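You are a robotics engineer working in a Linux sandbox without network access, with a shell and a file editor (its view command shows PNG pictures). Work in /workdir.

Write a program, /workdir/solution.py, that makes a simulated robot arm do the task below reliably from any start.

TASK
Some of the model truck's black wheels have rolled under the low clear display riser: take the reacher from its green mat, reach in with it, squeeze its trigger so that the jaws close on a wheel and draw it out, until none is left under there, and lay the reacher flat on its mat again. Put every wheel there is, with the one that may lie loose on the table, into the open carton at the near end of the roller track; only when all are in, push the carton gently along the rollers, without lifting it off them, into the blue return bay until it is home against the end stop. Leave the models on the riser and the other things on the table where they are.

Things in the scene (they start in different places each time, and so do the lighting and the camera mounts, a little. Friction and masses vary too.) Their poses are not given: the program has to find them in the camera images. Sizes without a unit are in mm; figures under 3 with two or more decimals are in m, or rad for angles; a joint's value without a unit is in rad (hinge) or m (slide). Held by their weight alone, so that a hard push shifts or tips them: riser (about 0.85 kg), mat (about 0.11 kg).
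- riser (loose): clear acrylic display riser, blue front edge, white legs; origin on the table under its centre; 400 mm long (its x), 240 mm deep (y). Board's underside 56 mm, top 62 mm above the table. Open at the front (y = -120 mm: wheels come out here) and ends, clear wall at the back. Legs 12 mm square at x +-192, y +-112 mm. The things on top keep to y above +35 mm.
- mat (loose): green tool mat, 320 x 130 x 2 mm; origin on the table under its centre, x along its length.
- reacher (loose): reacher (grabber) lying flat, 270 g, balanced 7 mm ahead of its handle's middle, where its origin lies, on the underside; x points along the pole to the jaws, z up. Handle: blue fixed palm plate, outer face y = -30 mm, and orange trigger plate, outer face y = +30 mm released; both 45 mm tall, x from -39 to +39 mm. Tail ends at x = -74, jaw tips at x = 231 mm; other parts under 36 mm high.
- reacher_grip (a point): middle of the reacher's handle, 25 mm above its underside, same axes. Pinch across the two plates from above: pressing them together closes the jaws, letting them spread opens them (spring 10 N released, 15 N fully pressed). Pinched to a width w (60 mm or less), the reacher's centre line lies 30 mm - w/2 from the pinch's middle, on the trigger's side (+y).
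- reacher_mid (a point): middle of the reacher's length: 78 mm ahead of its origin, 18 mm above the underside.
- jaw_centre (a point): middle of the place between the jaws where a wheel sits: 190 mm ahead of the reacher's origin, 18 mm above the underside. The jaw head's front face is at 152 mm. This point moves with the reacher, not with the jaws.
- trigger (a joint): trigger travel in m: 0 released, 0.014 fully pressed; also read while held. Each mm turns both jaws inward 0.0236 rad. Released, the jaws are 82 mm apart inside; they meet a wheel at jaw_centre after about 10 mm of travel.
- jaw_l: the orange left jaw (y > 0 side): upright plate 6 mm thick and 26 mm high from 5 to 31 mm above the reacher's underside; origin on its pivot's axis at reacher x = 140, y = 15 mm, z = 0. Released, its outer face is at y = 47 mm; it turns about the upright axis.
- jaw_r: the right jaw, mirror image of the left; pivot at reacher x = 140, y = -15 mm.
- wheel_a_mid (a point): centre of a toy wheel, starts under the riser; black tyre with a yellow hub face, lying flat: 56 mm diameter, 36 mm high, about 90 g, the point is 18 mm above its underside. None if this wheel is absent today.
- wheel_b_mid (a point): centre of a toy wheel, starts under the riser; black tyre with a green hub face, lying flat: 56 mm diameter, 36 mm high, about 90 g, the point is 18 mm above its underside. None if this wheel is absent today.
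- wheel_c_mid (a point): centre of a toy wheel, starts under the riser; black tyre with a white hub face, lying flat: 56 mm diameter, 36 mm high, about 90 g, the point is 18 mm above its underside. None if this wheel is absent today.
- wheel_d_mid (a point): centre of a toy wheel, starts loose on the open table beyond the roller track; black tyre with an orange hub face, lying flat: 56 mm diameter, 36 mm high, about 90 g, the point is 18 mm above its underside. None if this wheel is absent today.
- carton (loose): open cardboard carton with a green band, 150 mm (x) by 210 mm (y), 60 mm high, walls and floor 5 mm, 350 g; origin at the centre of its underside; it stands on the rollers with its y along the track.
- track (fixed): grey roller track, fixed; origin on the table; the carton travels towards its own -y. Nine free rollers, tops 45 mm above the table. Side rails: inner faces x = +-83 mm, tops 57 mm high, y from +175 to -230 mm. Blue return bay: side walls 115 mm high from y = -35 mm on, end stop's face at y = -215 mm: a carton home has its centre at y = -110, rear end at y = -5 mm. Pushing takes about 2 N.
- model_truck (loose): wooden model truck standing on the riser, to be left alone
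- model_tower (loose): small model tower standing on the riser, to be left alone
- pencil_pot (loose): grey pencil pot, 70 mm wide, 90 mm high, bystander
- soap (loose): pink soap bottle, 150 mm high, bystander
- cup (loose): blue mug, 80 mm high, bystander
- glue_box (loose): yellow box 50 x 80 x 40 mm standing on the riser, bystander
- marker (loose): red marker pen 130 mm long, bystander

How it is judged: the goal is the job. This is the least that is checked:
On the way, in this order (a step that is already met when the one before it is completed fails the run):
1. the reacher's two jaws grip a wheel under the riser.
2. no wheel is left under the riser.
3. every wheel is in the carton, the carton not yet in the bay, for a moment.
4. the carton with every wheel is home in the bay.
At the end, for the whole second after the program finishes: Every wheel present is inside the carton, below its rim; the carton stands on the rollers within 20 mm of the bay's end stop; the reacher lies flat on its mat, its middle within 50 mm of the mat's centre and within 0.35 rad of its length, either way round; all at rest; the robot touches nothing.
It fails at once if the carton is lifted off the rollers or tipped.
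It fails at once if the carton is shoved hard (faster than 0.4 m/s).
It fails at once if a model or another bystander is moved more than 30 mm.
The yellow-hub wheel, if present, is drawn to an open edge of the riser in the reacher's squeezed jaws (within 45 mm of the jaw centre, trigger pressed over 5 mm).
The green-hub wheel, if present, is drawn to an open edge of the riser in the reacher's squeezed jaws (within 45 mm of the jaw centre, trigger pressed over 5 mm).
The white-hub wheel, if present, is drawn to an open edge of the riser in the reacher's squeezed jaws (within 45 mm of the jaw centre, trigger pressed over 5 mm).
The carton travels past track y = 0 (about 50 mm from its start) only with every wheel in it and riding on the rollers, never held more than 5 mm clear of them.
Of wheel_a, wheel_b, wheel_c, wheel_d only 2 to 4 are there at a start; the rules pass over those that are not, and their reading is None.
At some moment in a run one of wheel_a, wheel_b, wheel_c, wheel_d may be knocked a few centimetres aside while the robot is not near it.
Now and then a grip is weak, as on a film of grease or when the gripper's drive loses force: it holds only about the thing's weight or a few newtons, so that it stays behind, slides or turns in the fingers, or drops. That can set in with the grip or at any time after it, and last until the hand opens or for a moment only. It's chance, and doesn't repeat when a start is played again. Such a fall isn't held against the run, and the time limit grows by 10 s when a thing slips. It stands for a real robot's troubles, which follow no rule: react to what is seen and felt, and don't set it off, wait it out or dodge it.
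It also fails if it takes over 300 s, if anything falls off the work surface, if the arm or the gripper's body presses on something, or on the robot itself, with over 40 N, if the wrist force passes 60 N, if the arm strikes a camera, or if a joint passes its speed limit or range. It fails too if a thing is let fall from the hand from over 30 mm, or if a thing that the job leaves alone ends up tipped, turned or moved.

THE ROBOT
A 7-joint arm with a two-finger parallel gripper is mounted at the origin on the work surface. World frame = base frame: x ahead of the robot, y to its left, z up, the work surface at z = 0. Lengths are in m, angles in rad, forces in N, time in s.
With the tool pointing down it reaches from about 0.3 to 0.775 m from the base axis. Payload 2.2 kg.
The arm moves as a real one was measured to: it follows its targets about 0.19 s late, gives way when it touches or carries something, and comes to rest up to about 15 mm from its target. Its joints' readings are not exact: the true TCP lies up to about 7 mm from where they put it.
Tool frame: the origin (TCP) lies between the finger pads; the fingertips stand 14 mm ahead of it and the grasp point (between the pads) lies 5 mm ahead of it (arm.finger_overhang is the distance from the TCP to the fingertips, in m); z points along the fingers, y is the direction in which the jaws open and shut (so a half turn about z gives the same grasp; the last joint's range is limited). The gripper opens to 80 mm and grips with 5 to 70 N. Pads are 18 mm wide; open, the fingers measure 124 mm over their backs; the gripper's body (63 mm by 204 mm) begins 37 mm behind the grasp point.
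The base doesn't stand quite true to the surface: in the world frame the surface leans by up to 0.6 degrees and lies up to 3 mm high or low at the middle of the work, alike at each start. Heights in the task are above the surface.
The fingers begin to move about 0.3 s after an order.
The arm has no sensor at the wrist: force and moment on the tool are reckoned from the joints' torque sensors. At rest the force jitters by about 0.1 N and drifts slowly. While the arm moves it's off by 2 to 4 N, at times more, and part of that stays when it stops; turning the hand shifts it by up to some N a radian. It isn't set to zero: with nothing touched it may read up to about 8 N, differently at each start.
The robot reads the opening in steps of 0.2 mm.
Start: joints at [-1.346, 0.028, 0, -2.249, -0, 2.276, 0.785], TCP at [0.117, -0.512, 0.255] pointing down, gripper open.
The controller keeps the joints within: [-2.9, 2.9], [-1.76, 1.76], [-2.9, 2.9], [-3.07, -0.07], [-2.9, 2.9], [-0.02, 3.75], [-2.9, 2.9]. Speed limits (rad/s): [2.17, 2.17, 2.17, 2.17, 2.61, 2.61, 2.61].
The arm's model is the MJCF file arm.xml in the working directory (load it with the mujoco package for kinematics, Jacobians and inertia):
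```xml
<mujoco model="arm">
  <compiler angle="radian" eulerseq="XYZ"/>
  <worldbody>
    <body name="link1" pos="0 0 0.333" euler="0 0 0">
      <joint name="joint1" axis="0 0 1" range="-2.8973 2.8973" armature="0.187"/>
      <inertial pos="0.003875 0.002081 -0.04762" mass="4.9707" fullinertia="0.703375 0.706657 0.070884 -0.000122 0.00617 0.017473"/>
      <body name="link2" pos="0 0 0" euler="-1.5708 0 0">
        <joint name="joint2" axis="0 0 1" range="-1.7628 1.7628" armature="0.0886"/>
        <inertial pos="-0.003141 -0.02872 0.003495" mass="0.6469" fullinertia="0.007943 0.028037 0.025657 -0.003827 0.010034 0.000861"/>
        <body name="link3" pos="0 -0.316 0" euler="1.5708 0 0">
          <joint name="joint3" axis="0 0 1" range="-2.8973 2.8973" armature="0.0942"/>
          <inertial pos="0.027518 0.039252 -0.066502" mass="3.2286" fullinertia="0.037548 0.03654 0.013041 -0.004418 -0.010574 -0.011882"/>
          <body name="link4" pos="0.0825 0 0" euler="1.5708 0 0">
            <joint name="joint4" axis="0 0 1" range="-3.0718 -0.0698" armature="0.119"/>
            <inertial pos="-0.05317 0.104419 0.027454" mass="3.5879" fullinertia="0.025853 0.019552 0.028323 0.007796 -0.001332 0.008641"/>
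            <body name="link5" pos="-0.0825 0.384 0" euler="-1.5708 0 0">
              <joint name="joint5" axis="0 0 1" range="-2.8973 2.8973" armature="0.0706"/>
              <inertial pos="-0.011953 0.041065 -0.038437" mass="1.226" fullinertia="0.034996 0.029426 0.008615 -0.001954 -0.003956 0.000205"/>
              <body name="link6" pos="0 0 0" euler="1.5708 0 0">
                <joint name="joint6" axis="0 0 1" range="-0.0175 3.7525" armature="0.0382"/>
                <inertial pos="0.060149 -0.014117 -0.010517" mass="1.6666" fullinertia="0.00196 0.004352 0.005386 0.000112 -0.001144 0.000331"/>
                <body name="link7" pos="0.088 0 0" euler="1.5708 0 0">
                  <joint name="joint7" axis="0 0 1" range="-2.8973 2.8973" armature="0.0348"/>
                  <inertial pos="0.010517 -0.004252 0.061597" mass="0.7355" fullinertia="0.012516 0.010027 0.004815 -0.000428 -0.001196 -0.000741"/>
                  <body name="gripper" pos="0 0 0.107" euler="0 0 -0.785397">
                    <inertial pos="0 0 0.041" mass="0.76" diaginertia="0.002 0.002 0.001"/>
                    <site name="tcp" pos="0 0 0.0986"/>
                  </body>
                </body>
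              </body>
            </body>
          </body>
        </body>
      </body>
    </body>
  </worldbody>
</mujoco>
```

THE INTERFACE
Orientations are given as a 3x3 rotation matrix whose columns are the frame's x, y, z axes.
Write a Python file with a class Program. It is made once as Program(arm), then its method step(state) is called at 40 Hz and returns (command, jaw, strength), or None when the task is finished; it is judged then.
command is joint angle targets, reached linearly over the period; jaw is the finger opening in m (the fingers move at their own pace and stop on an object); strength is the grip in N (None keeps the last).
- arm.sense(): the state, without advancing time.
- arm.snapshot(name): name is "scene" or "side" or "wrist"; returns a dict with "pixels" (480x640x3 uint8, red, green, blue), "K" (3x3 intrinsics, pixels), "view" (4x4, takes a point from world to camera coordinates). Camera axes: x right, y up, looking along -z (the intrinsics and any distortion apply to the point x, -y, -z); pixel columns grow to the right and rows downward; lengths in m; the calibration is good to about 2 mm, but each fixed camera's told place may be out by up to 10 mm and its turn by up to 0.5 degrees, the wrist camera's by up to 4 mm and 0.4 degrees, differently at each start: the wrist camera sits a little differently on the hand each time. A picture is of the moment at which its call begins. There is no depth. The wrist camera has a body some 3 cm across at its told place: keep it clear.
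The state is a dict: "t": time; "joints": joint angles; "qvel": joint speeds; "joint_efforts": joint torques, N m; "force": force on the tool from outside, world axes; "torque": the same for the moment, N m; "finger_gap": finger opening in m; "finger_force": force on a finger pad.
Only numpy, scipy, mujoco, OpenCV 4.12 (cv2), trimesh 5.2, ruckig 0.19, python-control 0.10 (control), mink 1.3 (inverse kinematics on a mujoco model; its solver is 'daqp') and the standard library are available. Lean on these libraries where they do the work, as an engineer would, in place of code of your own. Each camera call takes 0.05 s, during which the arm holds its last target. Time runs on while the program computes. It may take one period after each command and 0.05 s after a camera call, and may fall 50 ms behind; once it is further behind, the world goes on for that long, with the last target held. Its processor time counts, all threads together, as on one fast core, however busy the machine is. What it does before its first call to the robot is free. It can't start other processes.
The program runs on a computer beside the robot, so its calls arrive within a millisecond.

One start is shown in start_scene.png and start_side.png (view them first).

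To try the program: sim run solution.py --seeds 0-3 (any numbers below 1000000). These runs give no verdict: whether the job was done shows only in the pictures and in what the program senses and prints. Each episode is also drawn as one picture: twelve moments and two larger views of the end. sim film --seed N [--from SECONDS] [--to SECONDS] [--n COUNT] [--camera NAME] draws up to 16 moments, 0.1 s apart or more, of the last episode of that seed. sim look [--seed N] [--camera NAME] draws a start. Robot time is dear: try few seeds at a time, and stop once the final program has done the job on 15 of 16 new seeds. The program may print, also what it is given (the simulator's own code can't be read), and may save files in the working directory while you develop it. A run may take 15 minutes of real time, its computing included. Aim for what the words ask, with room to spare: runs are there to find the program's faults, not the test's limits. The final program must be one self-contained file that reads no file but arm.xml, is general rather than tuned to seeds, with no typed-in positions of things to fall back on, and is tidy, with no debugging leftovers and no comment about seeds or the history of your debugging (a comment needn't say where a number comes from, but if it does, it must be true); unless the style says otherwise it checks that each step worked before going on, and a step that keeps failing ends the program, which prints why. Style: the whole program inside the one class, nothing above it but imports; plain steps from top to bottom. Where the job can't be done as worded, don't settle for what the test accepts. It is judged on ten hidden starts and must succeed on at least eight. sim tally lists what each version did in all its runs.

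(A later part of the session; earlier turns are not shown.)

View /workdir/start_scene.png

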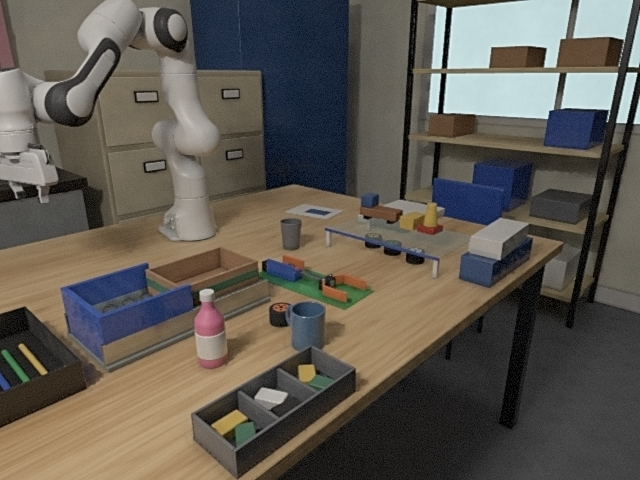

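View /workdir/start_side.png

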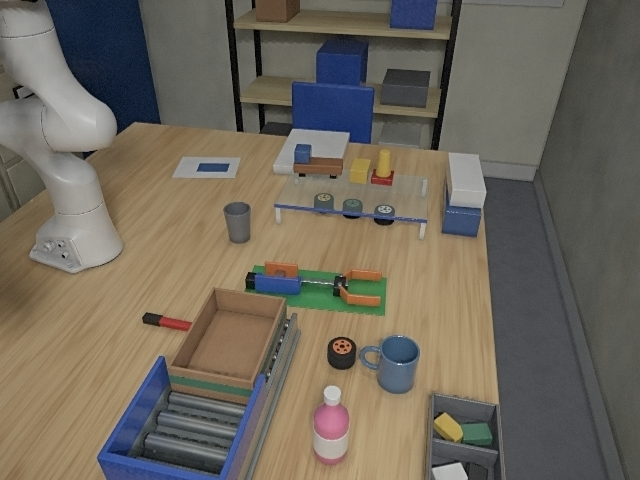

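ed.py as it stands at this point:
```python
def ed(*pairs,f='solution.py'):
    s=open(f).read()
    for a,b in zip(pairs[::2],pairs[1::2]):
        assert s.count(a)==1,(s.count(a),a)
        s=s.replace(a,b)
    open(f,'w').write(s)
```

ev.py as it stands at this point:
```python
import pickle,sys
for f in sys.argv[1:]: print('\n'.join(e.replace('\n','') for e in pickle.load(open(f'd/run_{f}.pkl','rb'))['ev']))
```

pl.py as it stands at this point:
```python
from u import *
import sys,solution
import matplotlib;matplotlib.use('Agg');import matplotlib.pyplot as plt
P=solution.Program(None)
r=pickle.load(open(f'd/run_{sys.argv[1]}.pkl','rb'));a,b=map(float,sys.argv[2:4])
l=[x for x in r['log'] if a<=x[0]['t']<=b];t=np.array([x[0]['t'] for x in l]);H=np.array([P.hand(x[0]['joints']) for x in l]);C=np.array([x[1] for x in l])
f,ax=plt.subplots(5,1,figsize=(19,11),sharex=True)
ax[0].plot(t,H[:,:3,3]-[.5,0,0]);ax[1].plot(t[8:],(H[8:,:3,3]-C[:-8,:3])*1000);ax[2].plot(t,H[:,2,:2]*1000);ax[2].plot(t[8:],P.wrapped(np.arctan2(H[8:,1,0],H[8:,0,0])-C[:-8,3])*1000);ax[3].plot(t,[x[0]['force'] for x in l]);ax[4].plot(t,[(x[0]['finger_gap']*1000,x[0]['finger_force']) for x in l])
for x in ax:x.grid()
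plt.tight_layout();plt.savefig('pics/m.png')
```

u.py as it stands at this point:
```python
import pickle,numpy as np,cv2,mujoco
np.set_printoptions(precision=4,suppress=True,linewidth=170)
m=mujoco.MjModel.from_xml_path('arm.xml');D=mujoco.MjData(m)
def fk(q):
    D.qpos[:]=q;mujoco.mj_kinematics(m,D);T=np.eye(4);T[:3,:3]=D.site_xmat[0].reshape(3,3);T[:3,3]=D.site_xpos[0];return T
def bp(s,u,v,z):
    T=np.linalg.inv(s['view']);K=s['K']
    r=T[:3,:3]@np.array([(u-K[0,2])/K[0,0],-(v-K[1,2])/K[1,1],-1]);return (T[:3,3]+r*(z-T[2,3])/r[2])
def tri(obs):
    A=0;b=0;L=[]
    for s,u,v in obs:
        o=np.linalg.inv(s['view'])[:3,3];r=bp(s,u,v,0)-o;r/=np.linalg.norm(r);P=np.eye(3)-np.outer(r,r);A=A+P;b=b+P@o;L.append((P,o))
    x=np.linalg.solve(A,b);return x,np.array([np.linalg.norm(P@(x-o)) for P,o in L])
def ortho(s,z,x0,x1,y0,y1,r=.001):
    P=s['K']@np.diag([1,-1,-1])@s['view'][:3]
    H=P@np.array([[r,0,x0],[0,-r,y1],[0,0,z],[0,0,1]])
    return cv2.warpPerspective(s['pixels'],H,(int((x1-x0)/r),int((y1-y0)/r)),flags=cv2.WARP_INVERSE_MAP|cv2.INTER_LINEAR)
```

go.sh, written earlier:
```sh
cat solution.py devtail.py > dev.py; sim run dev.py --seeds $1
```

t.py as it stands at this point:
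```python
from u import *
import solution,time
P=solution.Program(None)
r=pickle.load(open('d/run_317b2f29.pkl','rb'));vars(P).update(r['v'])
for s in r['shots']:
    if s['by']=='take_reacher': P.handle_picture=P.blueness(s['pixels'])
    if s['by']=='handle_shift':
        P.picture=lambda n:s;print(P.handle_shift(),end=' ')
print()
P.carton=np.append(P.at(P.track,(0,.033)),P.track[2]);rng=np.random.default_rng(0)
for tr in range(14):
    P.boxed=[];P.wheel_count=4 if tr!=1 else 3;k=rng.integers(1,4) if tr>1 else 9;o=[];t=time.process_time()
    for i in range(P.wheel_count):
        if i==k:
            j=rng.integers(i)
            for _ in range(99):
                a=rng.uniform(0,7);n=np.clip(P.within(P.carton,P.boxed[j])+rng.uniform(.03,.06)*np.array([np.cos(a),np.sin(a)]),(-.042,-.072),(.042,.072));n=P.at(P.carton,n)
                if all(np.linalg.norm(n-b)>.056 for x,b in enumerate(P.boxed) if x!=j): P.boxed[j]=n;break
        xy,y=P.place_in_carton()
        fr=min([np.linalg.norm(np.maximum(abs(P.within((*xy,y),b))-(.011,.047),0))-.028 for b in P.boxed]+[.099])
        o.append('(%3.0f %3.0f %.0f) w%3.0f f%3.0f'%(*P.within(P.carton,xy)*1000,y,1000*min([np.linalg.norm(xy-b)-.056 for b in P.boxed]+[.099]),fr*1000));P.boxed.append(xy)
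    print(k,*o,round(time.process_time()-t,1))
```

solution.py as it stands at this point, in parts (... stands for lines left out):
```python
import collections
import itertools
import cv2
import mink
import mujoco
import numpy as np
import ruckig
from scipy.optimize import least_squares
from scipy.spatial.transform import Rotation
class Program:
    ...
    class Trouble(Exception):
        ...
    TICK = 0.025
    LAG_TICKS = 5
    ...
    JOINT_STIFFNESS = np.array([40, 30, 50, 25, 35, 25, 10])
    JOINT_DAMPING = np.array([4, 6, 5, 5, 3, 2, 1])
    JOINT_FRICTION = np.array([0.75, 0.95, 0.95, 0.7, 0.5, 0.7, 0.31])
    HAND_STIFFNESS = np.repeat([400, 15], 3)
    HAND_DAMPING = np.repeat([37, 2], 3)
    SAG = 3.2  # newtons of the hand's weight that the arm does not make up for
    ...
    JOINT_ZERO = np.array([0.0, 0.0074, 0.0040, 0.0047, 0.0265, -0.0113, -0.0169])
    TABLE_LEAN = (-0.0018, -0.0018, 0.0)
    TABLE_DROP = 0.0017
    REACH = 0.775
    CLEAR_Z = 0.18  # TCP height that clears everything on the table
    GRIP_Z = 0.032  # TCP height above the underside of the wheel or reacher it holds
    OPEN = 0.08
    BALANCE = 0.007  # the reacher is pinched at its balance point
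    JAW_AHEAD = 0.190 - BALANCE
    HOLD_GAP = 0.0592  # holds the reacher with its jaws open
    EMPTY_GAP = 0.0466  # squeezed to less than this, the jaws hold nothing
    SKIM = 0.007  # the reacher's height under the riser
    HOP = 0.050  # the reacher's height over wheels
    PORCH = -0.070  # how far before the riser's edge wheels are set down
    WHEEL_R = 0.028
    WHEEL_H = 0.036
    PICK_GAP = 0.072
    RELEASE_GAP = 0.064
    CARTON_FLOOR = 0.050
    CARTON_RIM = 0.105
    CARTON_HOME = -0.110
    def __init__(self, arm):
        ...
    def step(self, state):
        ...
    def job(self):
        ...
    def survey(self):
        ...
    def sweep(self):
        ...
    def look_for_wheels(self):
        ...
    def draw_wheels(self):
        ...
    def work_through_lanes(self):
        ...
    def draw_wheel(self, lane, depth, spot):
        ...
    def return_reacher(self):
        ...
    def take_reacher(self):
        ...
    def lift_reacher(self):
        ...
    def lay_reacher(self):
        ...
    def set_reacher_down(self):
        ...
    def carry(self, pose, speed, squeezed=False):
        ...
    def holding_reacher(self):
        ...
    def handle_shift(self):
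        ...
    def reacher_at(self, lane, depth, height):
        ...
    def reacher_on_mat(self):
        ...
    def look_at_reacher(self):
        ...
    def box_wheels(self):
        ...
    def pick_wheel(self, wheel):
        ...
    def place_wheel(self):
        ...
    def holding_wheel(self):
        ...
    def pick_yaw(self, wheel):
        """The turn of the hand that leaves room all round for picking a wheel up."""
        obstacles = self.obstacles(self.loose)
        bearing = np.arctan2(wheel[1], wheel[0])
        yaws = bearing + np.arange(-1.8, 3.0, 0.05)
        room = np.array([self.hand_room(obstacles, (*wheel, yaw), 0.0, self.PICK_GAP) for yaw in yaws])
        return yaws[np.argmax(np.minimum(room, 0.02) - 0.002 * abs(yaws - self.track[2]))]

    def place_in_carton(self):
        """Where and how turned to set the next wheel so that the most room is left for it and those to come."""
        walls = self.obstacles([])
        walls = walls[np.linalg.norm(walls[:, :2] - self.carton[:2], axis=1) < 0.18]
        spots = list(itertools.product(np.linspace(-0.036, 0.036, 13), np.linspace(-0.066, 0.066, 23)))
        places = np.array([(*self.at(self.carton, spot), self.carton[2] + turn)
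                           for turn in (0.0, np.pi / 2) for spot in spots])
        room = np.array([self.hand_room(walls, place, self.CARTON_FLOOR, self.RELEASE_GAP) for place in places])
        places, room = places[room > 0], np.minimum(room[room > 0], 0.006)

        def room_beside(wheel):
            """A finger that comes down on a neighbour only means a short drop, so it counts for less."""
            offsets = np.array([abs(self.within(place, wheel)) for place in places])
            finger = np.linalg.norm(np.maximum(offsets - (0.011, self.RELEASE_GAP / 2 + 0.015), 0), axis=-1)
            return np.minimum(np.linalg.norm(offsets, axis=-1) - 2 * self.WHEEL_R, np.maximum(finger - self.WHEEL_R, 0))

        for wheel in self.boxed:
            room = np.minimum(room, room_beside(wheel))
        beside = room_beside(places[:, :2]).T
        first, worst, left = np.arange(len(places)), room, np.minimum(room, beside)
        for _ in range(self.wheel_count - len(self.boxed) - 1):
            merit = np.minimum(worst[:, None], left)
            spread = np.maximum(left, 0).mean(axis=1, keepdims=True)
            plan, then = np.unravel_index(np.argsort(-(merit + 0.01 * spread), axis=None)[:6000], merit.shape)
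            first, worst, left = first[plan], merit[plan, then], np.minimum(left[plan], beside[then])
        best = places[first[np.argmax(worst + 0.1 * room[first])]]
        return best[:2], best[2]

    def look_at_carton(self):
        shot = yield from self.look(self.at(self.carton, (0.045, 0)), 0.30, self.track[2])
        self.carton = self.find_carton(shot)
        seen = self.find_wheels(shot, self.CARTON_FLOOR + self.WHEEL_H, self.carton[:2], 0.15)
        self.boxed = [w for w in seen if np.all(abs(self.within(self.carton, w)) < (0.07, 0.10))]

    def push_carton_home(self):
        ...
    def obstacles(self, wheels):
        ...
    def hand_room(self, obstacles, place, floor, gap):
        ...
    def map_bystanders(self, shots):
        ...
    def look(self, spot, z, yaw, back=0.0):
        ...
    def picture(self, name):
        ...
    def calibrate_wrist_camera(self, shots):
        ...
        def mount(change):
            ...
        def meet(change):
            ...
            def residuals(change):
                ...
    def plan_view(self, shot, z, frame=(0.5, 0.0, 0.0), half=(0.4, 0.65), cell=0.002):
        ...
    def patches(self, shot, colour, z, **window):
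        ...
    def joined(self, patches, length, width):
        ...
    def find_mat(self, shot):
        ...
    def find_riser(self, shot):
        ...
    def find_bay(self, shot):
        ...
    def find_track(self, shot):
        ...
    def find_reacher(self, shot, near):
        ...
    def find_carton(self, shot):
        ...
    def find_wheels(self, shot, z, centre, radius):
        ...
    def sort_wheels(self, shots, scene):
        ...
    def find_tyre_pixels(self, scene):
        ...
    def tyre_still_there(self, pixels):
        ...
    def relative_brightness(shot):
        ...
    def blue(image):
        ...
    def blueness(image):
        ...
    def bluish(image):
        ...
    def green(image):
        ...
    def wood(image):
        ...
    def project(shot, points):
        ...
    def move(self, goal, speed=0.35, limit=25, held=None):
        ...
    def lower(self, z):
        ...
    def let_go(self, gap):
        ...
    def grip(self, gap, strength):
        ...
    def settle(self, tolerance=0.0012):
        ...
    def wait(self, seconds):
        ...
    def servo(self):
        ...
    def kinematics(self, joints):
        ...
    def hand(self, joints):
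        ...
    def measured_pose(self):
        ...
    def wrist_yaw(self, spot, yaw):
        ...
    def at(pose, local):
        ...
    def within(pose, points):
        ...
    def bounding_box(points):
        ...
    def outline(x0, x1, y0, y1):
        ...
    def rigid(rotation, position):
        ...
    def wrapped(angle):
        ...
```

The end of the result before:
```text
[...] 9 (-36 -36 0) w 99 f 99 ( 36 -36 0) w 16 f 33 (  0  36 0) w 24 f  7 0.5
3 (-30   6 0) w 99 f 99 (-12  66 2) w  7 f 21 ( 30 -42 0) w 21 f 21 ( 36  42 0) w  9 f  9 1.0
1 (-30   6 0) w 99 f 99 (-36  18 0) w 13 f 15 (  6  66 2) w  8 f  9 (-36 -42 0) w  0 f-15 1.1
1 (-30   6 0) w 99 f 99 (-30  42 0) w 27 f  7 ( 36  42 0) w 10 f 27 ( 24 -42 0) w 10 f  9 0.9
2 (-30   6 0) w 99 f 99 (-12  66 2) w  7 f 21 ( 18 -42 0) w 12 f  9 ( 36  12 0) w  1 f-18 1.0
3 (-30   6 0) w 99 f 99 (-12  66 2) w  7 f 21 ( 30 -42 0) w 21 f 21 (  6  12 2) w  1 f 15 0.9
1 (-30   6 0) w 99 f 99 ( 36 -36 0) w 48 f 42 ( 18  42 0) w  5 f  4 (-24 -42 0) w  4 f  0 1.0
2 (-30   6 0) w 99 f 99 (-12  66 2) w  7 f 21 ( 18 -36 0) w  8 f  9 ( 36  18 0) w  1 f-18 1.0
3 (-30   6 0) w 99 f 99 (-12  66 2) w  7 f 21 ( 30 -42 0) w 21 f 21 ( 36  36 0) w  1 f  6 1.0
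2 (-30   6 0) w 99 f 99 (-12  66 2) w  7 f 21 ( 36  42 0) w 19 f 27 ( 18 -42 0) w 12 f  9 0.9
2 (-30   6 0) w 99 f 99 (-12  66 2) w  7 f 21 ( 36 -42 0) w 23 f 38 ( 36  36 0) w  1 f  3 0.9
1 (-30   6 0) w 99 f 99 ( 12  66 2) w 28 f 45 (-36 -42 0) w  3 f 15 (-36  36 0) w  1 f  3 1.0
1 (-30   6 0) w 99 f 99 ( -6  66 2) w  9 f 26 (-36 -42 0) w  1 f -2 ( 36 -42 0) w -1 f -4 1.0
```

```bash
cd /workdir; python - <<'E'
from ed import ed
s=open('solution.py').read()
def seg(a,b): i=s.index(a);return s[i:s.index(b,i)]
ed(seg("    def place_in_carton(self):","    def look_at_carton"),'''    def place_in_carton(self):
        """A free place for the next wheel, as near as may be to one of four that leave room for the rest."""
        walls = self.obstacles([])
        walls = walls[np.linalg.norm(walls[:, :2] - self.carton[:2], axis=1) < 0.18]
        slots = np.array([(-0.034, -0.042), (0.034, -0.042), (-0.034, 0.042), (0.034, 0.042)])
        others = itertools.product(np.linspace(-0.038, 0.038, 17), np.linspace(-0.068, 0.068, 35))

        def merit(place):
            room = min(0.004, self.hand_room(walls, place, self.CARTON_FLOOR, self.RELEASE_GAP))
            for wheel in self.boxed:
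                offset = abs(self.within(place, wheel))
                finger = np.linalg.norm(np.maximum(offset - (0.011, self.RELEASE_GAP / 2 + 0.015), 0))
                # A finger that comes down on a neighbour only means a short drop, so it counts for less.
                room = min(room, np.linalg.norm(offset) - 2 * self.WHEEL_R, max(finger - self.WHEEL_R, 0))
            return round(room - 0.02 * np.linalg.norm(slots - self.within(self.carton, place[:2]), axis=1).min(), 6)

        best = max((np.append(self.at(self.carton, spot), self.carton[2] + turn)
                    for spot in [*slots, *others] for turn in (0.0, np.pi / 2)), key=merit)
        return best[:2], best[2]

''')
ed("range(14)","range(60)","    print(k,*o,round(time.process_time()-t,1))","    if tr<2 or any('w -' in x or 'w-' in x or 'f-' in x or 'f -' in x for x in o): print(k,*o,round(time.process_time()-t,1))",f='t.py')
E
OMP_NUM_THREADS=1 python t.py
```

```bash
cd /workdir; time bash go.sh 0-2; python ev.py f1fec16d 4dd6cbad eb7fc5ce | grep -v -E "grip|look_at_carton|handle_shift [0-3]\.|place_wheel"
```

```text
0.0 2.0 2.0 2.0 2.0 2.8284271247461903 2.0 2.0 2.0 2.0 2.0 2.0 2.0 0.0 
9 (-34 -42 0) w 99 f 99 ( 34 -42 0) w 12 f 29 (-34  42 0) w 28 f  9 ( 34  42 0) w 12 f  9 0.9
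9 (-34 -42 0) w 99 f 99 ( 34 -42 0) w 12 f 29 (-34  42 0) w 28 f  9 0.7
3 (-34 -42 0) w 99 f 99 ( 34 -42 0) w 12 f 29 (-34  42 0) w 28 f  9 ( 33  44 0) w  1 f-19 1.0
2 (-34 -42 0) w 99 f 99 ( 34 -42 0) w 12 f 29 (-34  42 0) w 28 f  9 ( 34  42 0) w 12 f -5 0.9
2 (-34 -42 0) w 99 f 99 ( 34 -42 0) w 12 f 29 (-38  40 0) w  9 f  7 ( 38  44 0) w  1 f-10 1.0
2 (-34 -42 0) w 99 f 99 ( 34 -42 0) w 12 f 29 (-34  42 0) w 20 f  9 ( 38 -48 0) w -1 f-20 0.8
2 (-34 -42 0) w 99 f 99 ( 34 -42 0) w 12 f 29 ( 34  42 0) w 23 f  9 (-34 -42 0) w  0 f-19 0.8
1 (-34 -42 0) w 99 f 99 (-34  42 0) w 21 f  5 ( 38  44 0) w 16 f  5 (-38 -52 0) w -8 f  2 0.8
1 (-34 -42 0) w 99 f 99 (-10  52 2) w  6 f 22 (-38 -48 0) w -0 f  1 ( 38 -48 0) w -3 f -3 1.1
2 (-34 -42 0) w 99 f 99 ( 34 -42 0) w 12 f 29 (-34  42 0) w 28 f  9 ( 34  42 0) w 12 f -6 1.1
3 (-34 -42 0) w 99 f 99 ( 34 -42 0) w 12 f 29 (-34  42 0) w 28 f  9 ( 38  12 0) w -2 f-21 1.0
3 (-34 -42 0) w 99 f 99 ( 34 -42 0) w 12 f 29 (-34  42 0) w 28 f  9 (-38  12 0) w -2 f-21 1.2
3 (-34 -42 0) w 99 f 99 ( 34 -42 0) w 12 f 29 (-34  42 0) w 28 f  9 ( 34  42 0) w 12 f -6 1.0
2 (-34 -42 0) w 99 f 99 ( 34 -42 0) w 12 f 29 ( 34  42 0) w 28 f  9 (-33  44 0) w  2 f-18 1.0
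1 (-34 -42 0) w 99 f 99 (-34  42 0) w 19 f  6 ( 34  42 0) w 12 f -6 (-38 -48 0) w -3 f  7 1.0
1 (-34 -42 0) w 99 f 99 ( 34 -42 0) w 29 f 37 ( 34  42 0) w 28 f  9 (-24  48 0) w -1 f-19 0.9
1 (-34 -42 0) w 99 f 99 (-34  42 0) w 16 f  8 (-38 -44 0) w  2 f 10 ( 34  42 0) w  4 f-13 1.2
2 (-34 -42 0) w 99 f 99 ( 34 -42 0) w 12 f 29 ( 34  42 0) w 26 f  9 (-28 -44 0) w  1 f-20 1.1
1 (-34 -42 0) w 99 f 99 (-34  42 0) w 44 f 26 ( 34  42 0) w 12 f 16 (-38 -20 0) w  0 f-13 0.9
2 (-34 -42 0) w 99 f 99 ( 34 -42 0) w 12 f 29 ( 38  40 0) w  6 f  7 (-34 -42 0) w  0 f-19 1.1
3 (-34 -42 0) w 99 f 99 ( 34 -42 0) w 12 f 29 (-34  42 0) w 28 f  9 ( 14  68 2) w -1 f-13 1.1
3 (-34 -42 0) w 99 f 99 ( 34 -42 0) w 12 f 29 (-34  42 0) w 28 f  9 ( 33  48 0) w  0 f-20 1.1
2 (-34 -42 0) w 99 f 99 ( 34 -42 0) w 12 f 29 (-34  42 0) w 28 f  9 ( 33 -48 0) w -1 f-20 1.1
3 (-34 -42 0) w 99 f 99 ( 34 -42 0) w 12 f 29 (-34  42 0) w 28 f  9 ( 34  42 0) w 12 f -5 0.9
1 (-34 -42 0) w 99 f 99 ( 34 -42 0) w 21 f 37 ( 34  42 0) w 28 f  9 (-34  42 0) w 12 f -4 0.8
1 (-34 -42 0) w 99 f 99 (-34  42 0) w 45 f 27 ( 34  42 0) w 12 f 18 (-38 -16 0) w  2 f-17 0.7
```

```text
seed 0: ran (109.12 s, 4.1 s of it while the program computed)
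  peaks (forces smoothed over 0.04 s; joint_speed as a share of its limit): {'wrist_N': 9.42, 'joint_speed': 0.78}
  printed:
    2 wheels under the riser, 0 loose.
    Done at 108 s: 2 wheels in the carton, carton home.
    d/run_f1fec16d.pkl
seed 1: stopped at 204.14 s: the program stopped with an error, or used up its computing time (204.14 s, 5.17 s of it while the program computed)
  peaks (forces smoothed over 0.04 s; joint_speed as a share of its limit): {'wrist_N': 20.15, 'joint_speed': 0.65}
  printed:
    Traceback (most recent call last):
      File "/workdir/dev.py", line 889, in step
        pickle.dump(dict(log=s.log,shots=s.shots,ev=s.ev,v=keep),open(n,'wb'))
        ~~~~~~~~~~~^^^^^^^^^^^^^^^^^^^^^^^^^^^^^^^^^^^^^^^^^^^^^^^^^^^^^^^^^^^
    OSError: [Errno 27] File too large
    3 wheels under the riser, 0 loose.
    53 s, drawing the wheels out: the hand ran into something
    73 s, drawing the wheels out: a wheel already drawn out is in the way
    131 s, drawing the wheels out: the wheel has moved since it was seen
    155 s, drawing the wheels out: the wheel has moved since it was seen
    180 s, drawing the wheels out: the wheel has moved since it was seen
    204 s, drawing the wheels out: the wheel has moved since it was seen
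    Giving up at 204 s: drawing the wheels out keeps failing (the wheel has moved since it was seen)
    d/run_4dd6cbad.pkl
seed 2: ran (103.65 s, 5.17 s of it while the program computed)
  peaks (forces smoothed over 0.04 s; joint_speed as a share of its limit): {'wrist_N': 8.63, 'joint_speed': 0.63}
  printed:
    1 wheels under the riser, 1 loose.
    Done at 102 s: 2 wheels in the carton, carton home.
    d/run_eb7fc5ce.pkl
seed 0 drawn, picture: /workdir/pics/film_22_0.png
seed 1 drawn, picture: /workdir/pics/film_22_1.png
seed 2 drawn, picture: /workdir/pics/film_22_2.png
3 run
   0.0 survey
  12.9    find_reacher [ 0.5234 -0.0021  0.0234]
  12.9    mat [ 0.594  -0.0024  0.0659] riser [ 0.5861  0.214  -0.08  ] track [ 0.4836 -0.3472 -0.0435] under [0.0024 0.0866] [-0.0948  0.0728] loose
  12.9 take_reacher
  16.2    find_reacher [ 0.5174 -0.0021  0.0164]
  20.4    gap/force 0.0594 11.1521
  25.2    tyre 0.0 101
  25.2 draw_wheel 0.0024 0.0866 0.1
  28.1    gap/force 0.0476 27.989
  32.5    gap/force 0.0594 10.637
  36.5    tyre 0.0 127
  36.5 draw_wheel -0.0948 0.0728 0.0
  39.2    gap/force 0.0476 27.9903
  43.5    gap/force 0.0594 10.6421
  44.6 lay_reacher
  46.9 set_reacher_down
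  49.0    gap/force 0.08 0.0
  51.0    find_reacher [ 0.516  -0.0072  0.0683]
  51.0 look_for_wheels
  56.1    mat [ 0.5939 -0.0022  0.0657] riser [ 0.5861  0.214  -0.08  ] track [ 0.4836 -0.3472 -0.0435] under loose [0.6269 0.1404] [0.5579 0.1414]
  59.2    carton [0.003 0.049] 0.0 boxed []
  59.2 pick_wheel [0.5579 0.1414]
  59.2    yaw 0.9983 room -0.0007
  61.4    yaw 0.9983 room -0.0007
  64.7    gap/force 0.0554 30.0
  66.0    slot [-0.034 -0.042] -0.0435
  71.2    gap/force 0.064 0.0
  73.4    carton [0.003 0.049] 0.0 boxed [[-0.0342 -0.0425]]
  73.4 pick_wheel [0.6269 0.1404]
  73.4    yaw 1.3704 room 0.0235
  75.6    yaw 1.3704 room 0.0235
  78.8    gap/force 0.0554 29.9999
  80.1    slot [ 0.034 -0.042] -0.0435
  84.5    gap/force 0.064 0.0
  86.7    carton [0.003 0.049] 0.0 boxed [[ 0.0329 -0.0426] [-0.0342 -0.0425]]
  86.7 look_for_wheels
  92.0    mat [ 0.5939 -0.0021  0.0666] riser [ 0.5861  0.214  -0.08  ] track [ 0.4836 -0.3472 -0.0435] under loose
  95.2    carton [0.003 0.049] 0.0 boxed [[ 0.0329 -0.0426] [-0.0342 -0.0425]]
  95.2 push_carton_home
 107.6    carton [ 0.003  -0.1072] 0.0 boxed [[ 0.0338 -0.0416] [-0.0332 -0.0425]]

real	5m23.022s
user	0m0.047s
sys	0m0.010s
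Traceback (most recent call last):
  File "/workdir/ev.py", line 2, in <module>
    for f in sys.argv[1:]: print('\n'.join(e.replace('\n','') for e in pickle.load(open(f'd/run_{f}.pkl','rb'))['ev']))
                                                                       ~~~~~~~~~~~^^^^^^^^^^^^^^^^^^^^^^^^^^^^^
_pickle.UnpicklingError: pickle data was truncated
```

View /workdir/pics/film_22_1.png

```bash
cd /workdir; ls -la d/run*; python ev.py eb7fc5ce | grep -v -E "grip|look_at_carton|handle_shift [0-3]\.|place_wheel"; sim film --seed 1 --from 24 --to 56 --n 16 --camera scene; python pl.py f1fec16d 15 52
```

View /workdir/pics/m.png

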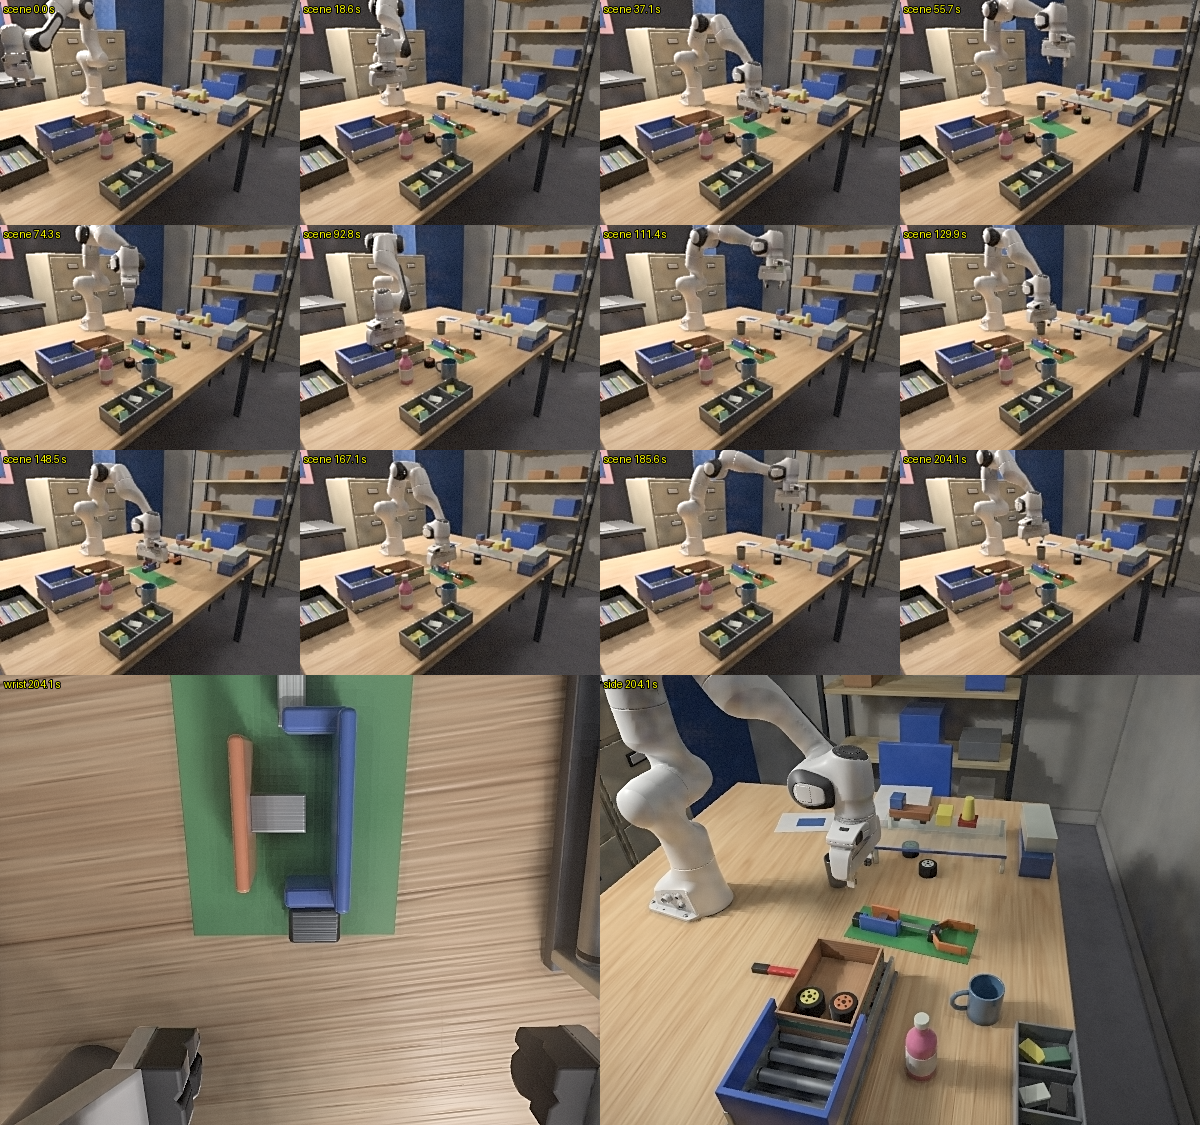

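```text
-rw-r--r-- 1 agent agent 53386714 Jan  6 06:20 d/run_317b2f29.pkl
-rw-r--r-- 1 agent agent 67108864 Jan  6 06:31 d/run_4dd6cbad.pkl
-rw-r--r-- 1 agent agent 38639047 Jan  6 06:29 d/run_eb7fc5ce.pkl
-rw-r--r-- 1 agent agent 38776576 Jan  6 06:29 d/run_f1fec16d.pkl
   0.0 survey
  13.0    find_reacher [ 0.5182 -0.0093  0.1036]
  13.0    mat [ 5.83e-01 -5.00e-04  5.45e-02] riser [0.61   0.2302 0.0165] track [ 0.4825 -0.3472 -0.0565] under [0.0821 0.0905] loose [ 0.6738 -0.2319]
  16.5    carton [0.002 0.036] 0.0 boxed []
  16.5 pick_wheel [ 0.6738 -0.2319]
  16.5    yaw 0.4186 room -0.0
  18.2    yaw 0.4186 room -0.0
  21.6    gap/force 0.0554 29.9998
  22.8    slot [-0.034 -0.042] -0.0565
  27.7    gap/force 0.064 0.0
  29.9    carton [0.002 0.035] 0.0 boxed [[-0.0337 -0.041 ]]
  29.9 look_for_wheels
  35.4    mat [ 5.831e-01 -4.000e-04  5.370e-02] riser [0.61   0.2302 0.0165] track [ 0.4825 -0.3472 -0.0565] under [0.0822 0.0902] loose
  35.4 take_reacher
  38.0    find_reacher [ 0.5077 -0.0102  0.0984]
  41.3    gap/force 0.0594 11.1541
  46.0    tyre 0.0 138
  46.0 draw_wheel 0.0822 0.0902 0.0822
  48.9    gap/force 0.0486 27.9942
  51.7    gap/force 0.0594 10.6379
  52.9 lay_reacher
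  55.2 set_reacher_down
  57.3    gap/force 0.08 0.0
  59.3    find_reacher [ 0.505  -0.0043  0.05  ]
  59.3 look_for_wheels
  64.6    mat [ 5.83e-01 -4.00e-04  5.55e-02] riser [0.61   0.2302 0.0165] track [ 0.4825 -0.3472 -0.0565] under loose [0.6885 0.1599]
  67.7    carton [0.    0.036] 0.0 boxed [[-0.0419 -0.0204]]
  67.7 pick_wheel [0.6885 0.1599]
  67.7    yaw -1.4217 room 0.024
  70.3    yaw -1.4217 room 0.024
  73.6    gap/force 0.0554 29.9996
  74.9    slot [ 0.034 -0.042] -0.0565
  79.4    gap/force 0.064 0.0
  81.6    carton [0.    0.036] 0.0 boxed [[ 0.0334 -0.0422] [-0.0419 -0.0204]]
  81.6 look_for_wheels
  87.0    mat [ 5.831e-01 -5.000e-04  5.550e-02] riser [0.61   0.2302 0.0165] track [ 0.4825 -0.3472 -0.0565] under loose
  90.0    carton [0.    0.036] 0.0 boxed [[ 0.0334 -0.0422] [-0.0419 -0.0204]]
  90.0 push_carton_home
 102.1    carton [ 0.001  -0.1079] 0.0 boxed [[ 0.0324 -0.0422] [-0.0429 -0.0205]]
picture: /workdir/pics/part_0_1.png
```

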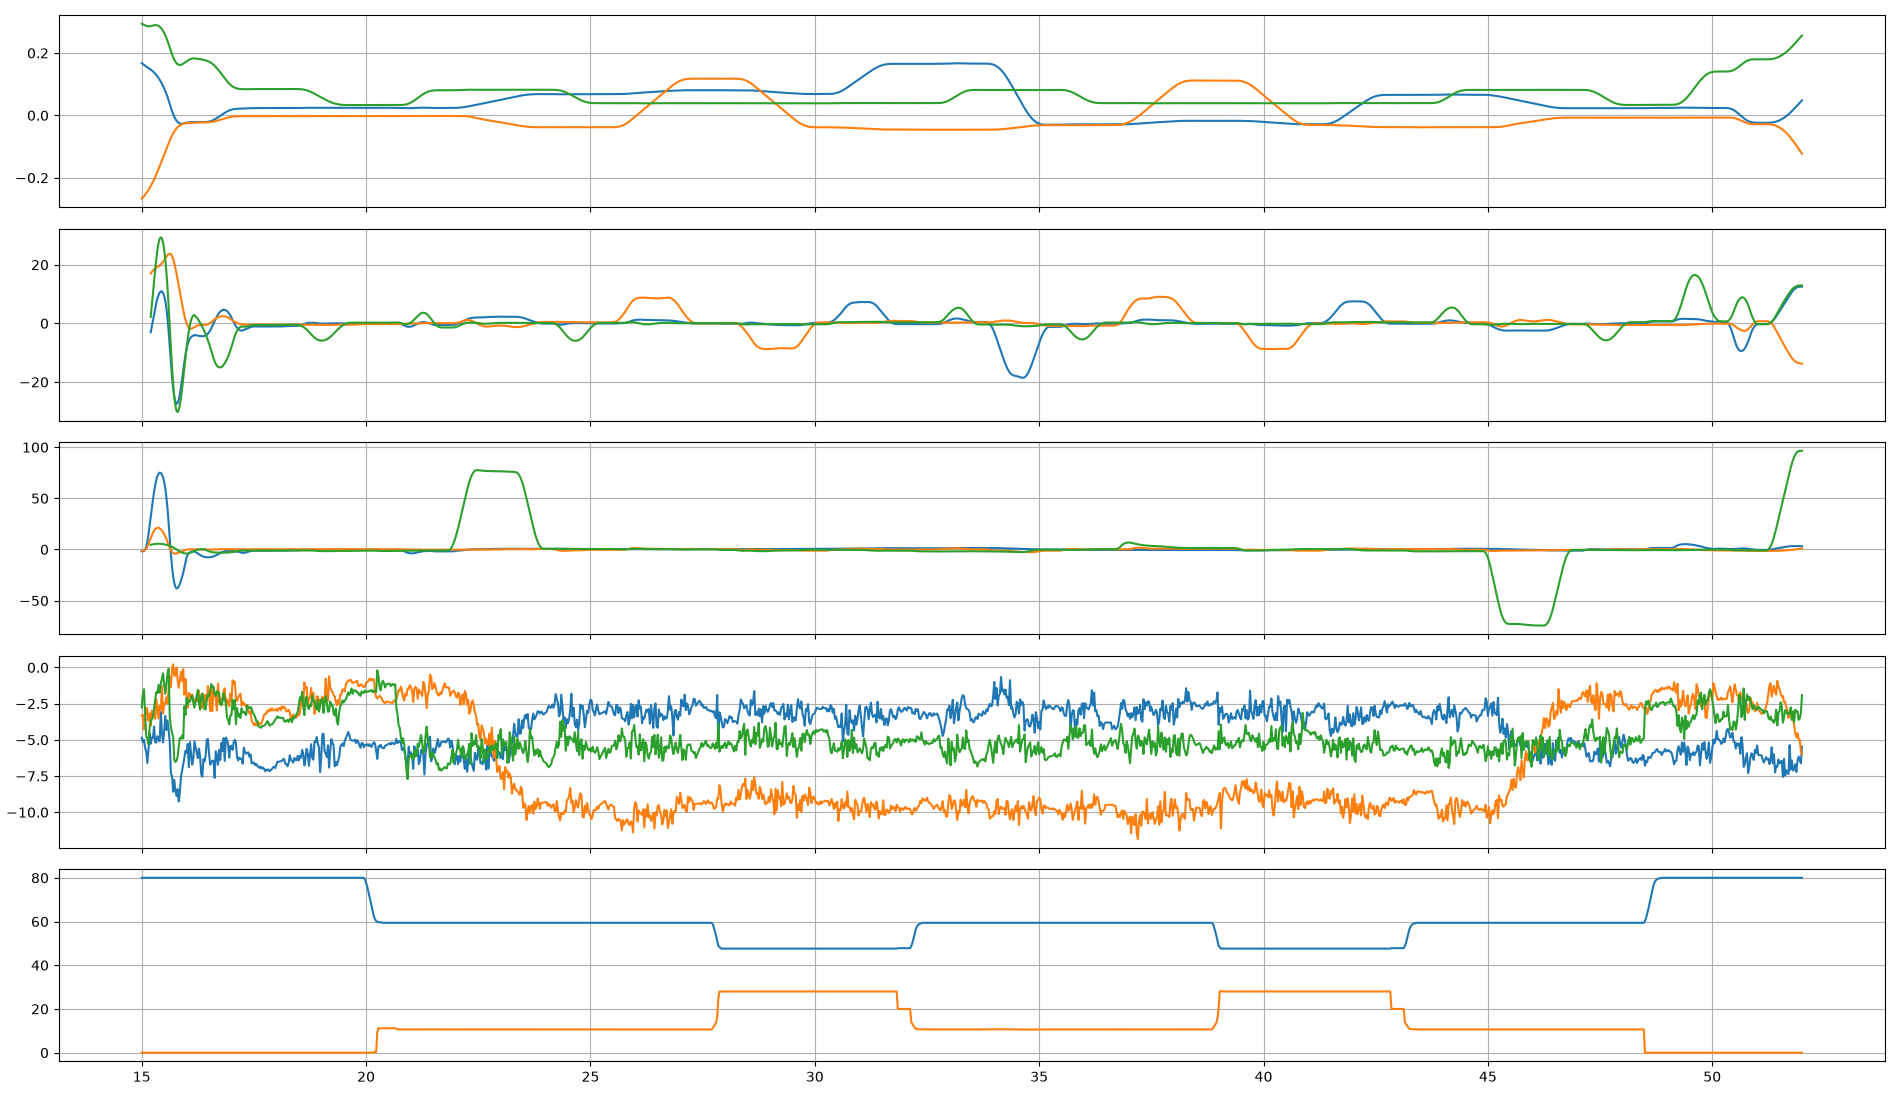

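View /workdir/pics/part_0_1.png

```bash
cd /workdir; sed -i 's/\[8:/[5:/g;s/:-8/:-5/g' pl.py; python - <<'E'
from u import *
import pickletools,io
r=pickle.load(open('d/run_f1fec16d.pkl','rb'))
for st,p,j,s,b in r['log']:
    if 12.6<st['t']<16: print(round(st['t'],3),p,st['joints'][[1,3,5]],st['qvel'][[1,3,5]],b[[1,3,5]])
E
```

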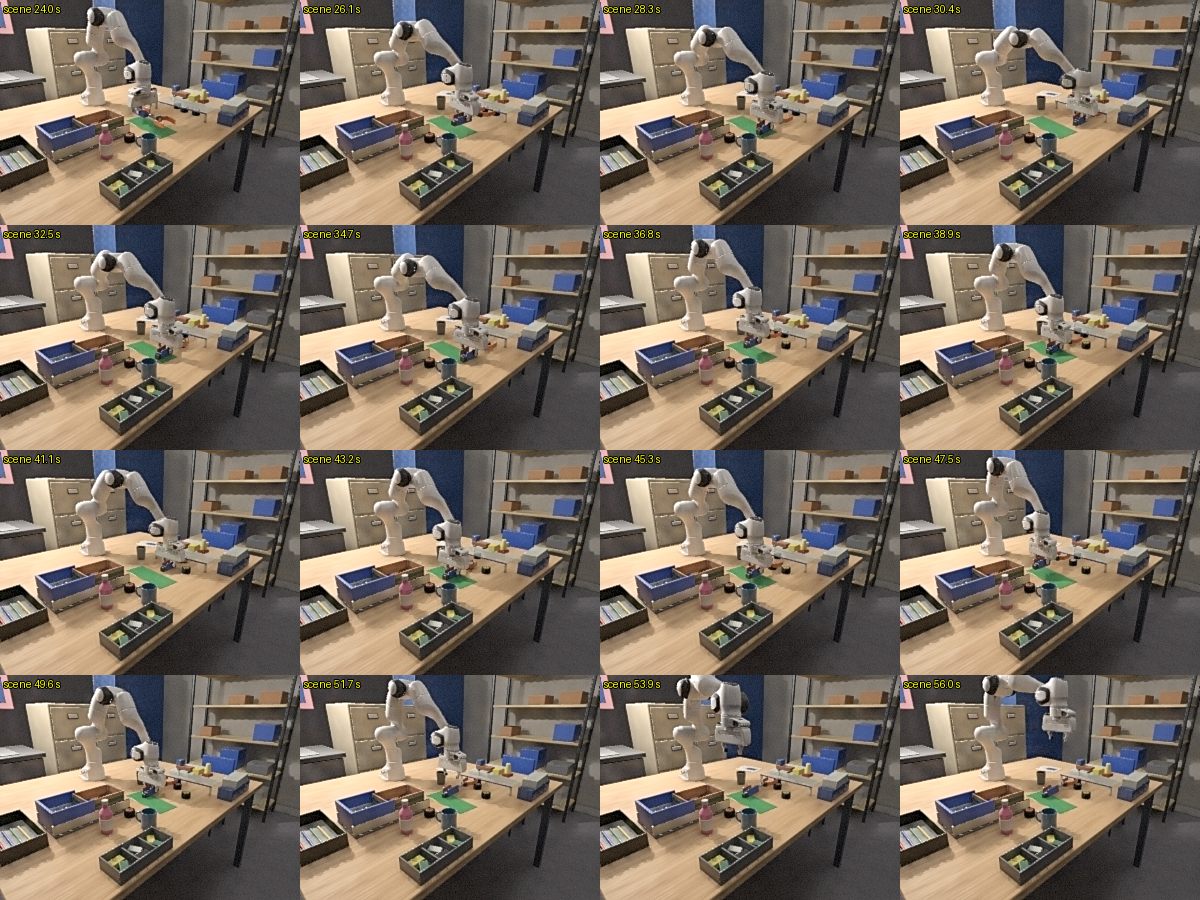

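```text
12.617 [ 0.6748 -0.277   0.2996 -0.0012] [ 0.5825 -1.3297  1.9268] [ 0.4179  0.8478 -0.4504] [-0.0031 -0.0077  0.0019]
12.642 [ 0.6751 -0.2773  0.2999 -0.0004] [ 0.592  -1.3103  1.9165] [ 0.3418  0.7036 -0.3813] [-0.0029 -0.0074  0.0018]
12.667 [ 0.6752 -0.2774  0.3    -0.0001] [ 0.5996 -1.2946  1.9078] [ 0.2615  0.5521 -0.3094] [-0.0027 -0.0072  0.0017]
12.692 [ 0.6752 -0.2775  0.3    -0.    ] [ 0.6053 -1.2827  1.901 ] [ 0.1929  0.4048 -0.2341] [-0.0025 -0.0069  0.0016]
12.717 [ 0.6752 -0.2775  0.3     0.    ] [ 0.6093 -1.2742  1.896 ] [ 0.1352  0.2746 -0.1653] [-0.0022 -0.0066  0.0015]
12.742 [ 0.6752 -0.2775  0.3     0.    ] [ 0.612  -1.2687  1.8927] [ 0.0867  0.1719 -0.109 ] [-0.002  -0.0063  0.0014]
12.767 [ 0.6752 -0.2775  0.3     0.    ] [ 0.6138 -1.2654  1.8906] [ 0.0531  0.0954 -0.062 ] [-0.0018 -0.0061  0.0013]
12.792 [ 0.6752 -0.2775  0.3     0.    ] [ 0.6149 -1.2637  1.8896] [ 0.0317  0.0476 -0.0287] [-0.0016 -0.0058  0.0013]
12.817 [ 0.6752 -0.2775  0.3     0.    ] [ 0.6155 -1.2628  1.8894] [0.0239 0.0249 0.003 ] [-0.0015 -0.0056  0.0013]
12.842 [ 0.6752 -0.2775  0.3     0.    ] [ 0.6161 -1.2623  1.8893] [0.0225 0.0182 0.0019] [-0.0013 -0.0054  0.0012]
12.867 [ 0.6752 -0.2774  0.3     0.    ] [ 0.6167 -1.2618  1.8893] [ 0.0189  0.0175 -0.0004] [-0.0012 -0.0052  0.0012]
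14.675 [ 0.6752 -0.2774  0.3     0.    ] [ 0.6181 -1.2596  1.8894] [-0.      0.0002 -0.0021] [-0.0012 -0.0051  0.0012]
14.7 [ 0.675  -0.2772  0.2999  0.    ] [ 0.6181 -1.2596  1.8893] [-0.0013 -0.0001  0.0001] [-0.0011 -0.005   0.0011]
14.725 [ 0.6747 -0.2768  0.2997  0.0001] [ 0.6181 -1.2596  1.8893] [ 0.0013 -0.0012 -0.0015] [-0.001  -0.0049  0.0011]
14.75 [ 0.6742 -0.2761  0.2994  0.0001] [ 0.6181 -1.2596  1.8893] [ 0.0013 -0.0012 -0.0004] [-0.001  -0.0048  0.0011]
14.775 [ 0.6734 -0.2751  0.2989  0.0002] [ 0.6181 -1.2597  1.8893] [-0.0013 -0.0063  0.0022] [-0.0009 -0.0047  0.001 ]
14.8 [ 0.6724 -0.2737  0.2982  0.0003] [ 0.618  -1.2599  1.8894] [-0.0112 -0.026   0.0063] [-0.0008 -0.0046  0.001 ]
14.825 [ 0.671  -0.2719  0.2974  0.0005] [ 0.6175 -1.2612  1.8898] [-0.0339 -0.0777  0.0302] [-0.0008 -0.0045  0.001 ]
14.85 [ 0.6692 -0.2695  0.2963  0.0007] [ 0.6161 -1.2641  1.891 ] [-0.0747 -0.1525  0.0742] [-0.0008 -0.0045  0.001 ]
14.875 [ 0.667  -0.2666  0.2949  0.001 ] [ 0.6138 -1.2691  1.8933] [-0.1211 -0.2514  0.1219] [-0.0008 -0.0044  0.001 ]
14.9 [ 0.6644 -0.2631  0.2933  0.0013] [ 0.61   -1.2769  1.897 ] [-0.1833 -0.371   0.1803] [-0.0008 -0.0044  0.001 ]
14.925 [ 0.6614 -0.2591  0.2914  0.0017] [ 0.6046 -1.2877  1.9023] [-0.2533 -0.5043  0.2445] [-0.0008 -0.0045  0.0011]
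14.95 [ 0.658  -0.2545  0.2892  0.0021] [ 0.5974 -1.3021  1.9093] [-0.3246 -0.6466  0.3158] [-0.0009 -0.0045  0.0011]
14.975 [ 0.6541 -0.2494  0.2868  0.0026] [ 0.5883 -1.3201  1.9181] [-0.4043 -0.7955  0.391 ] [-0.001  -0.0046  0.0012]
15.0 [ 0.6498 -0.2438  0.2842  0.0031] [ 0.5773 -1.3417  1.9288] [-0.4771 -0.9384  0.4629] [-0.0011 -0.0047  0.0013]
15.025 [ 0.6452 -0.2376  0.2813  0.0037] [ 0.5645 -1.3668  1.9411] [-0.5473 -1.068   0.5258] [-0.0013 -0.0048  0.0013]
15.05 [ 0.6401 -0.2309  0.2781  0.0043] [ 0.5502 -1.395   1.955 ] [-0.6046 -1.1812  0.5924] [-0.0015 -0.005   0.0014]
15.075 [ 0.6347 -0.2236  0.2747  0.0049] [ 0.5343 -1.4253  1.9709] [-0.6571 -1.2513  0.6755] [-0.0017 -0.0053  0.0015]
15.1 [ 0.6289 -0.216   0.2711  0.0056] [ 0.5174 -1.4571  1.989 ] [-0.6965 -1.2854  0.7528] [-0.0019 -0.0057  0.0015]
15.125 [ 0.6229 -0.208   0.2674  0.0064] [ 0.4994 -1.4896  2.0089] [-0.7435 -1.3056  0.8133] [-0.0022 -0.0063  0.0015]
15.15 [ 0.6167 -0.1998  0.2635  0.0071] [ 0.4804 -1.5224  2.03  ] [-0.7815 -1.3149  0.8514] [-0.0026 -0.0071  0.0014]
15.175 [ 0.6103 -0.1913  0.2595  0.0079] [ 0.4603 -1.5553  2.0516] [-0.8208 -1.3196  0.8621] [-0.003  -0.0082  0.0012]
15.2 [ 0.6038 -0.1826  0.2554  0.0087] [ 0.4394 -1.5884  2.0731] [-0.8548 -1.3253  0.8472] [-0.0034 -0.0097  0.001 ]
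15.225 [ 0.5972 -0.1739  0.2513  0.0095] [ 0.4178 -1.6218  2.0941] [-0.8771 -1.3371  0.8187] [-0.0038 -0.0116  0.0009]
15.25 [ 0.5906 -0.1652  0.2472  0.0103] [ 0.3956 -1.6555  2.1143] [-0.8998 -1.3519  0.7865] [-0.0042 -0.0138  0.0008]
15.275 [ 0.584  -0.1564  0.2431  0.0111] [ 0.3731 -1.6895  2.1337] [-0.9051 -1.3677  0.759 ] [-0.0046 -0.0164  0.0007]
15.3 [ 0.5774 -0.1477  0.239   0.0119] [ 0.3506 -1.7241  2.1524] [-0.9051 -1.3933  0.728 ] [-0.0049 -0.0193  0.0008]
15.325 [ 0.5708 -0.1389  0.2349  0.0127] [ 0.3282 -1.7592  2.1704] [-0.8937 -1.4151  0.7069] [-0.0052 -0.0225  0.0011]
15.35 [ 0.5642 -0.1302  0.2308  0.0135] [ 0.3062 -1.7949  2.188 ] [-0.8736 -1.4436  0.6868] [-0.0055 -0.0259  0.0014]
15.375 [ 0.5577 -0.1214  0.2267  0.0143] [ 0.2847 -1.8314  2.2052] [-0.8421 -1.4724  0.6864] [-0.0056 -0.0295  0.0019]
15.4 [ 0.5511 -0.1127  0.2226  0.0151] [ 0.2641 -1.8685  2.2225] [-0.8068 -1.5022  0.6942] [-0.0057 -0.0331  0.0025]
15.425 [ 0.5447 -0.1042  0.2186  0.0159] [ 0.2444 -1.9064  2.2401] [-0.7703 -1.5294  0.709 ] [-0.0058 -0.0368  0.0032]
15.45 [ 0.5383 -0.0958  0.2146  0.0167] [ 0.2258 -1.9449  2.2582] [-0.7257 -1.5528  0.7264] [-0.0058 -0.04    0.004 ]
15.475 [ 0.5322 -0.0876  0.2108  0.0174] [ 0.2082 -1.9841  2.2766] [-0.6807 -1.5798  0.7453] [-0.0058 -0.04    0.0048]
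15.5 [ 0.5263 -0.0798  0.2071  0.0181] [ 0.1918 -2.0238  2.2953] [-0.6332 -1.6018  0.7437] [-0.0057 -0.04    0.0055]
15.525 [ 0.5207 -0.0724  0.2036  0.0188] [ 0.1766 -2.0641  2.3137] [-0.5785 -1.6247  0.7325] [-0.0057 -0.04    0.0063]
15.55 [ 0.5154 -0.0654  0.2003  0.0195] [ 0.1629 -2.1051  2.3317] [-0.5258 -1.6478  0.7106] [-0.0057 -0.04    0.0071]
15.575 [ 0.5106 -0.0589  0.1973  0.0201] [ 0.1505 -2.1465  2.3492] [-0.4681 -1.6721  0.6826] [-0.0057 -0.04    0.0079]
15.6 [ 0.5061 -0.053   0.1945  0.0206] [ 0.1395 -2.1885  2.366 ] [-0.4092 -1.6935  0.6561] [-0.0058 -0.04    0.0087]
15.625 [ 0.502  -0.0476  0.192   0.0211] [ 0.1299 -2.2306  2.3826] [-0.3481 -1.6768  0.6774] [-0.006  -0.04    0.0094]
15.65 [ 0.4984 -0.0427  0.1897  0.0215] [ 0.1219 -2.2716  2.4008] [-0.2863 -1.5963  0.7506] [-0.0063 -0.04    0.01  ]
15.675 [ 0.4952 -0.0385  0.1877  0.0219] [ 0.1154 -2.3098  2.4202] [-0.2269 -1.461   0.7918] [-0.0067 -0.04    0.0104]
15.7 [ 0.4923 -0.0347  0.1859  0.0223] [ 0.1102 -2.3443  2.4401] [-0.1872 -1.297   0.7894] [-0.0073 -0.0397  0.0106]
15.725 [ 0.4899 -0.0315  0.1844  0.0226] [ 0.1059 -2.3745  2.4595] [-0.1598 -1.1135  0.7498] [-0.0079 -0.039   0.0105]
15.75 [ 0.4879 -0.0289  0.1832  0.0228] [ 0.102  -2.4     2.4773] [-0.1487 -0.9258  0.6796] [-0.0087 -0.0379  0.0101]
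15.775 [ 0.4863 -0.0267  0.1822  0.023 ] [ 0.0983 -2.4209  2.4931] [-0.1485 -0.7466  0.581 ] [-0.0095 -0.0367  0.0094]
15.8 [ 0.4851 -0.0251  0.1814  0.0232] [ 0.0946 -2.4374  2.5061] [-0.1567 -0.5735  0.4638] [-0.0104 -0.0353  0.0086]
15.825 [ 0.4842 -0.0239  0.1809  0.0233] [ 0.0906 -2.4498  2.5162] [-0.1664 -0.4201  0.343 ] [-0.0113 -0.0339  0.0077]
15.85 [ 0.4836 -0.0231  0.1805  0.0233] [ 0.0863 -2.4586  2.5232] [-0.177  -0.2818  0.224 ] [-0.0121 -0.0325  0.0067]
15.875 [ 0.4832 -0.0226  0.1802  0.0234] [ 0.0818 -2.4641  2.5274] [-0.1901 -0.1617  0.1125] [-0.0129 -0.0312  0.0058]
15.9 [ 0.483  -0.0223  0.1801  0.0234] [ 0.077  -2.467   2.5291] [-0.1987 -0.0668  0.0215] [-0.0136 -0.0301  0.0049]
15.925 [ 0.4829 -0.0221  0.18    0.0234] [ 0.072  -2.4677  2.5291] [-0.1979 -0.0074  0.0084] [-0.0141 -0.0291  0.0042]
15.95 [ 0.4828 -0.0221  0.18    0.0234] [ 0.067  -2.4676  2.5291] [-0.2095  0.006  -0.0066] [-0.0145 -0.0282  0.0036]
15.975 [ 0.4828 -0.0221  0.18    0.0234] [ 0.0617 -2.4675  2.5292] [-0.2108 -0.0004 -0.0029] [-0.0148 -0.0274  0.003 ]
```

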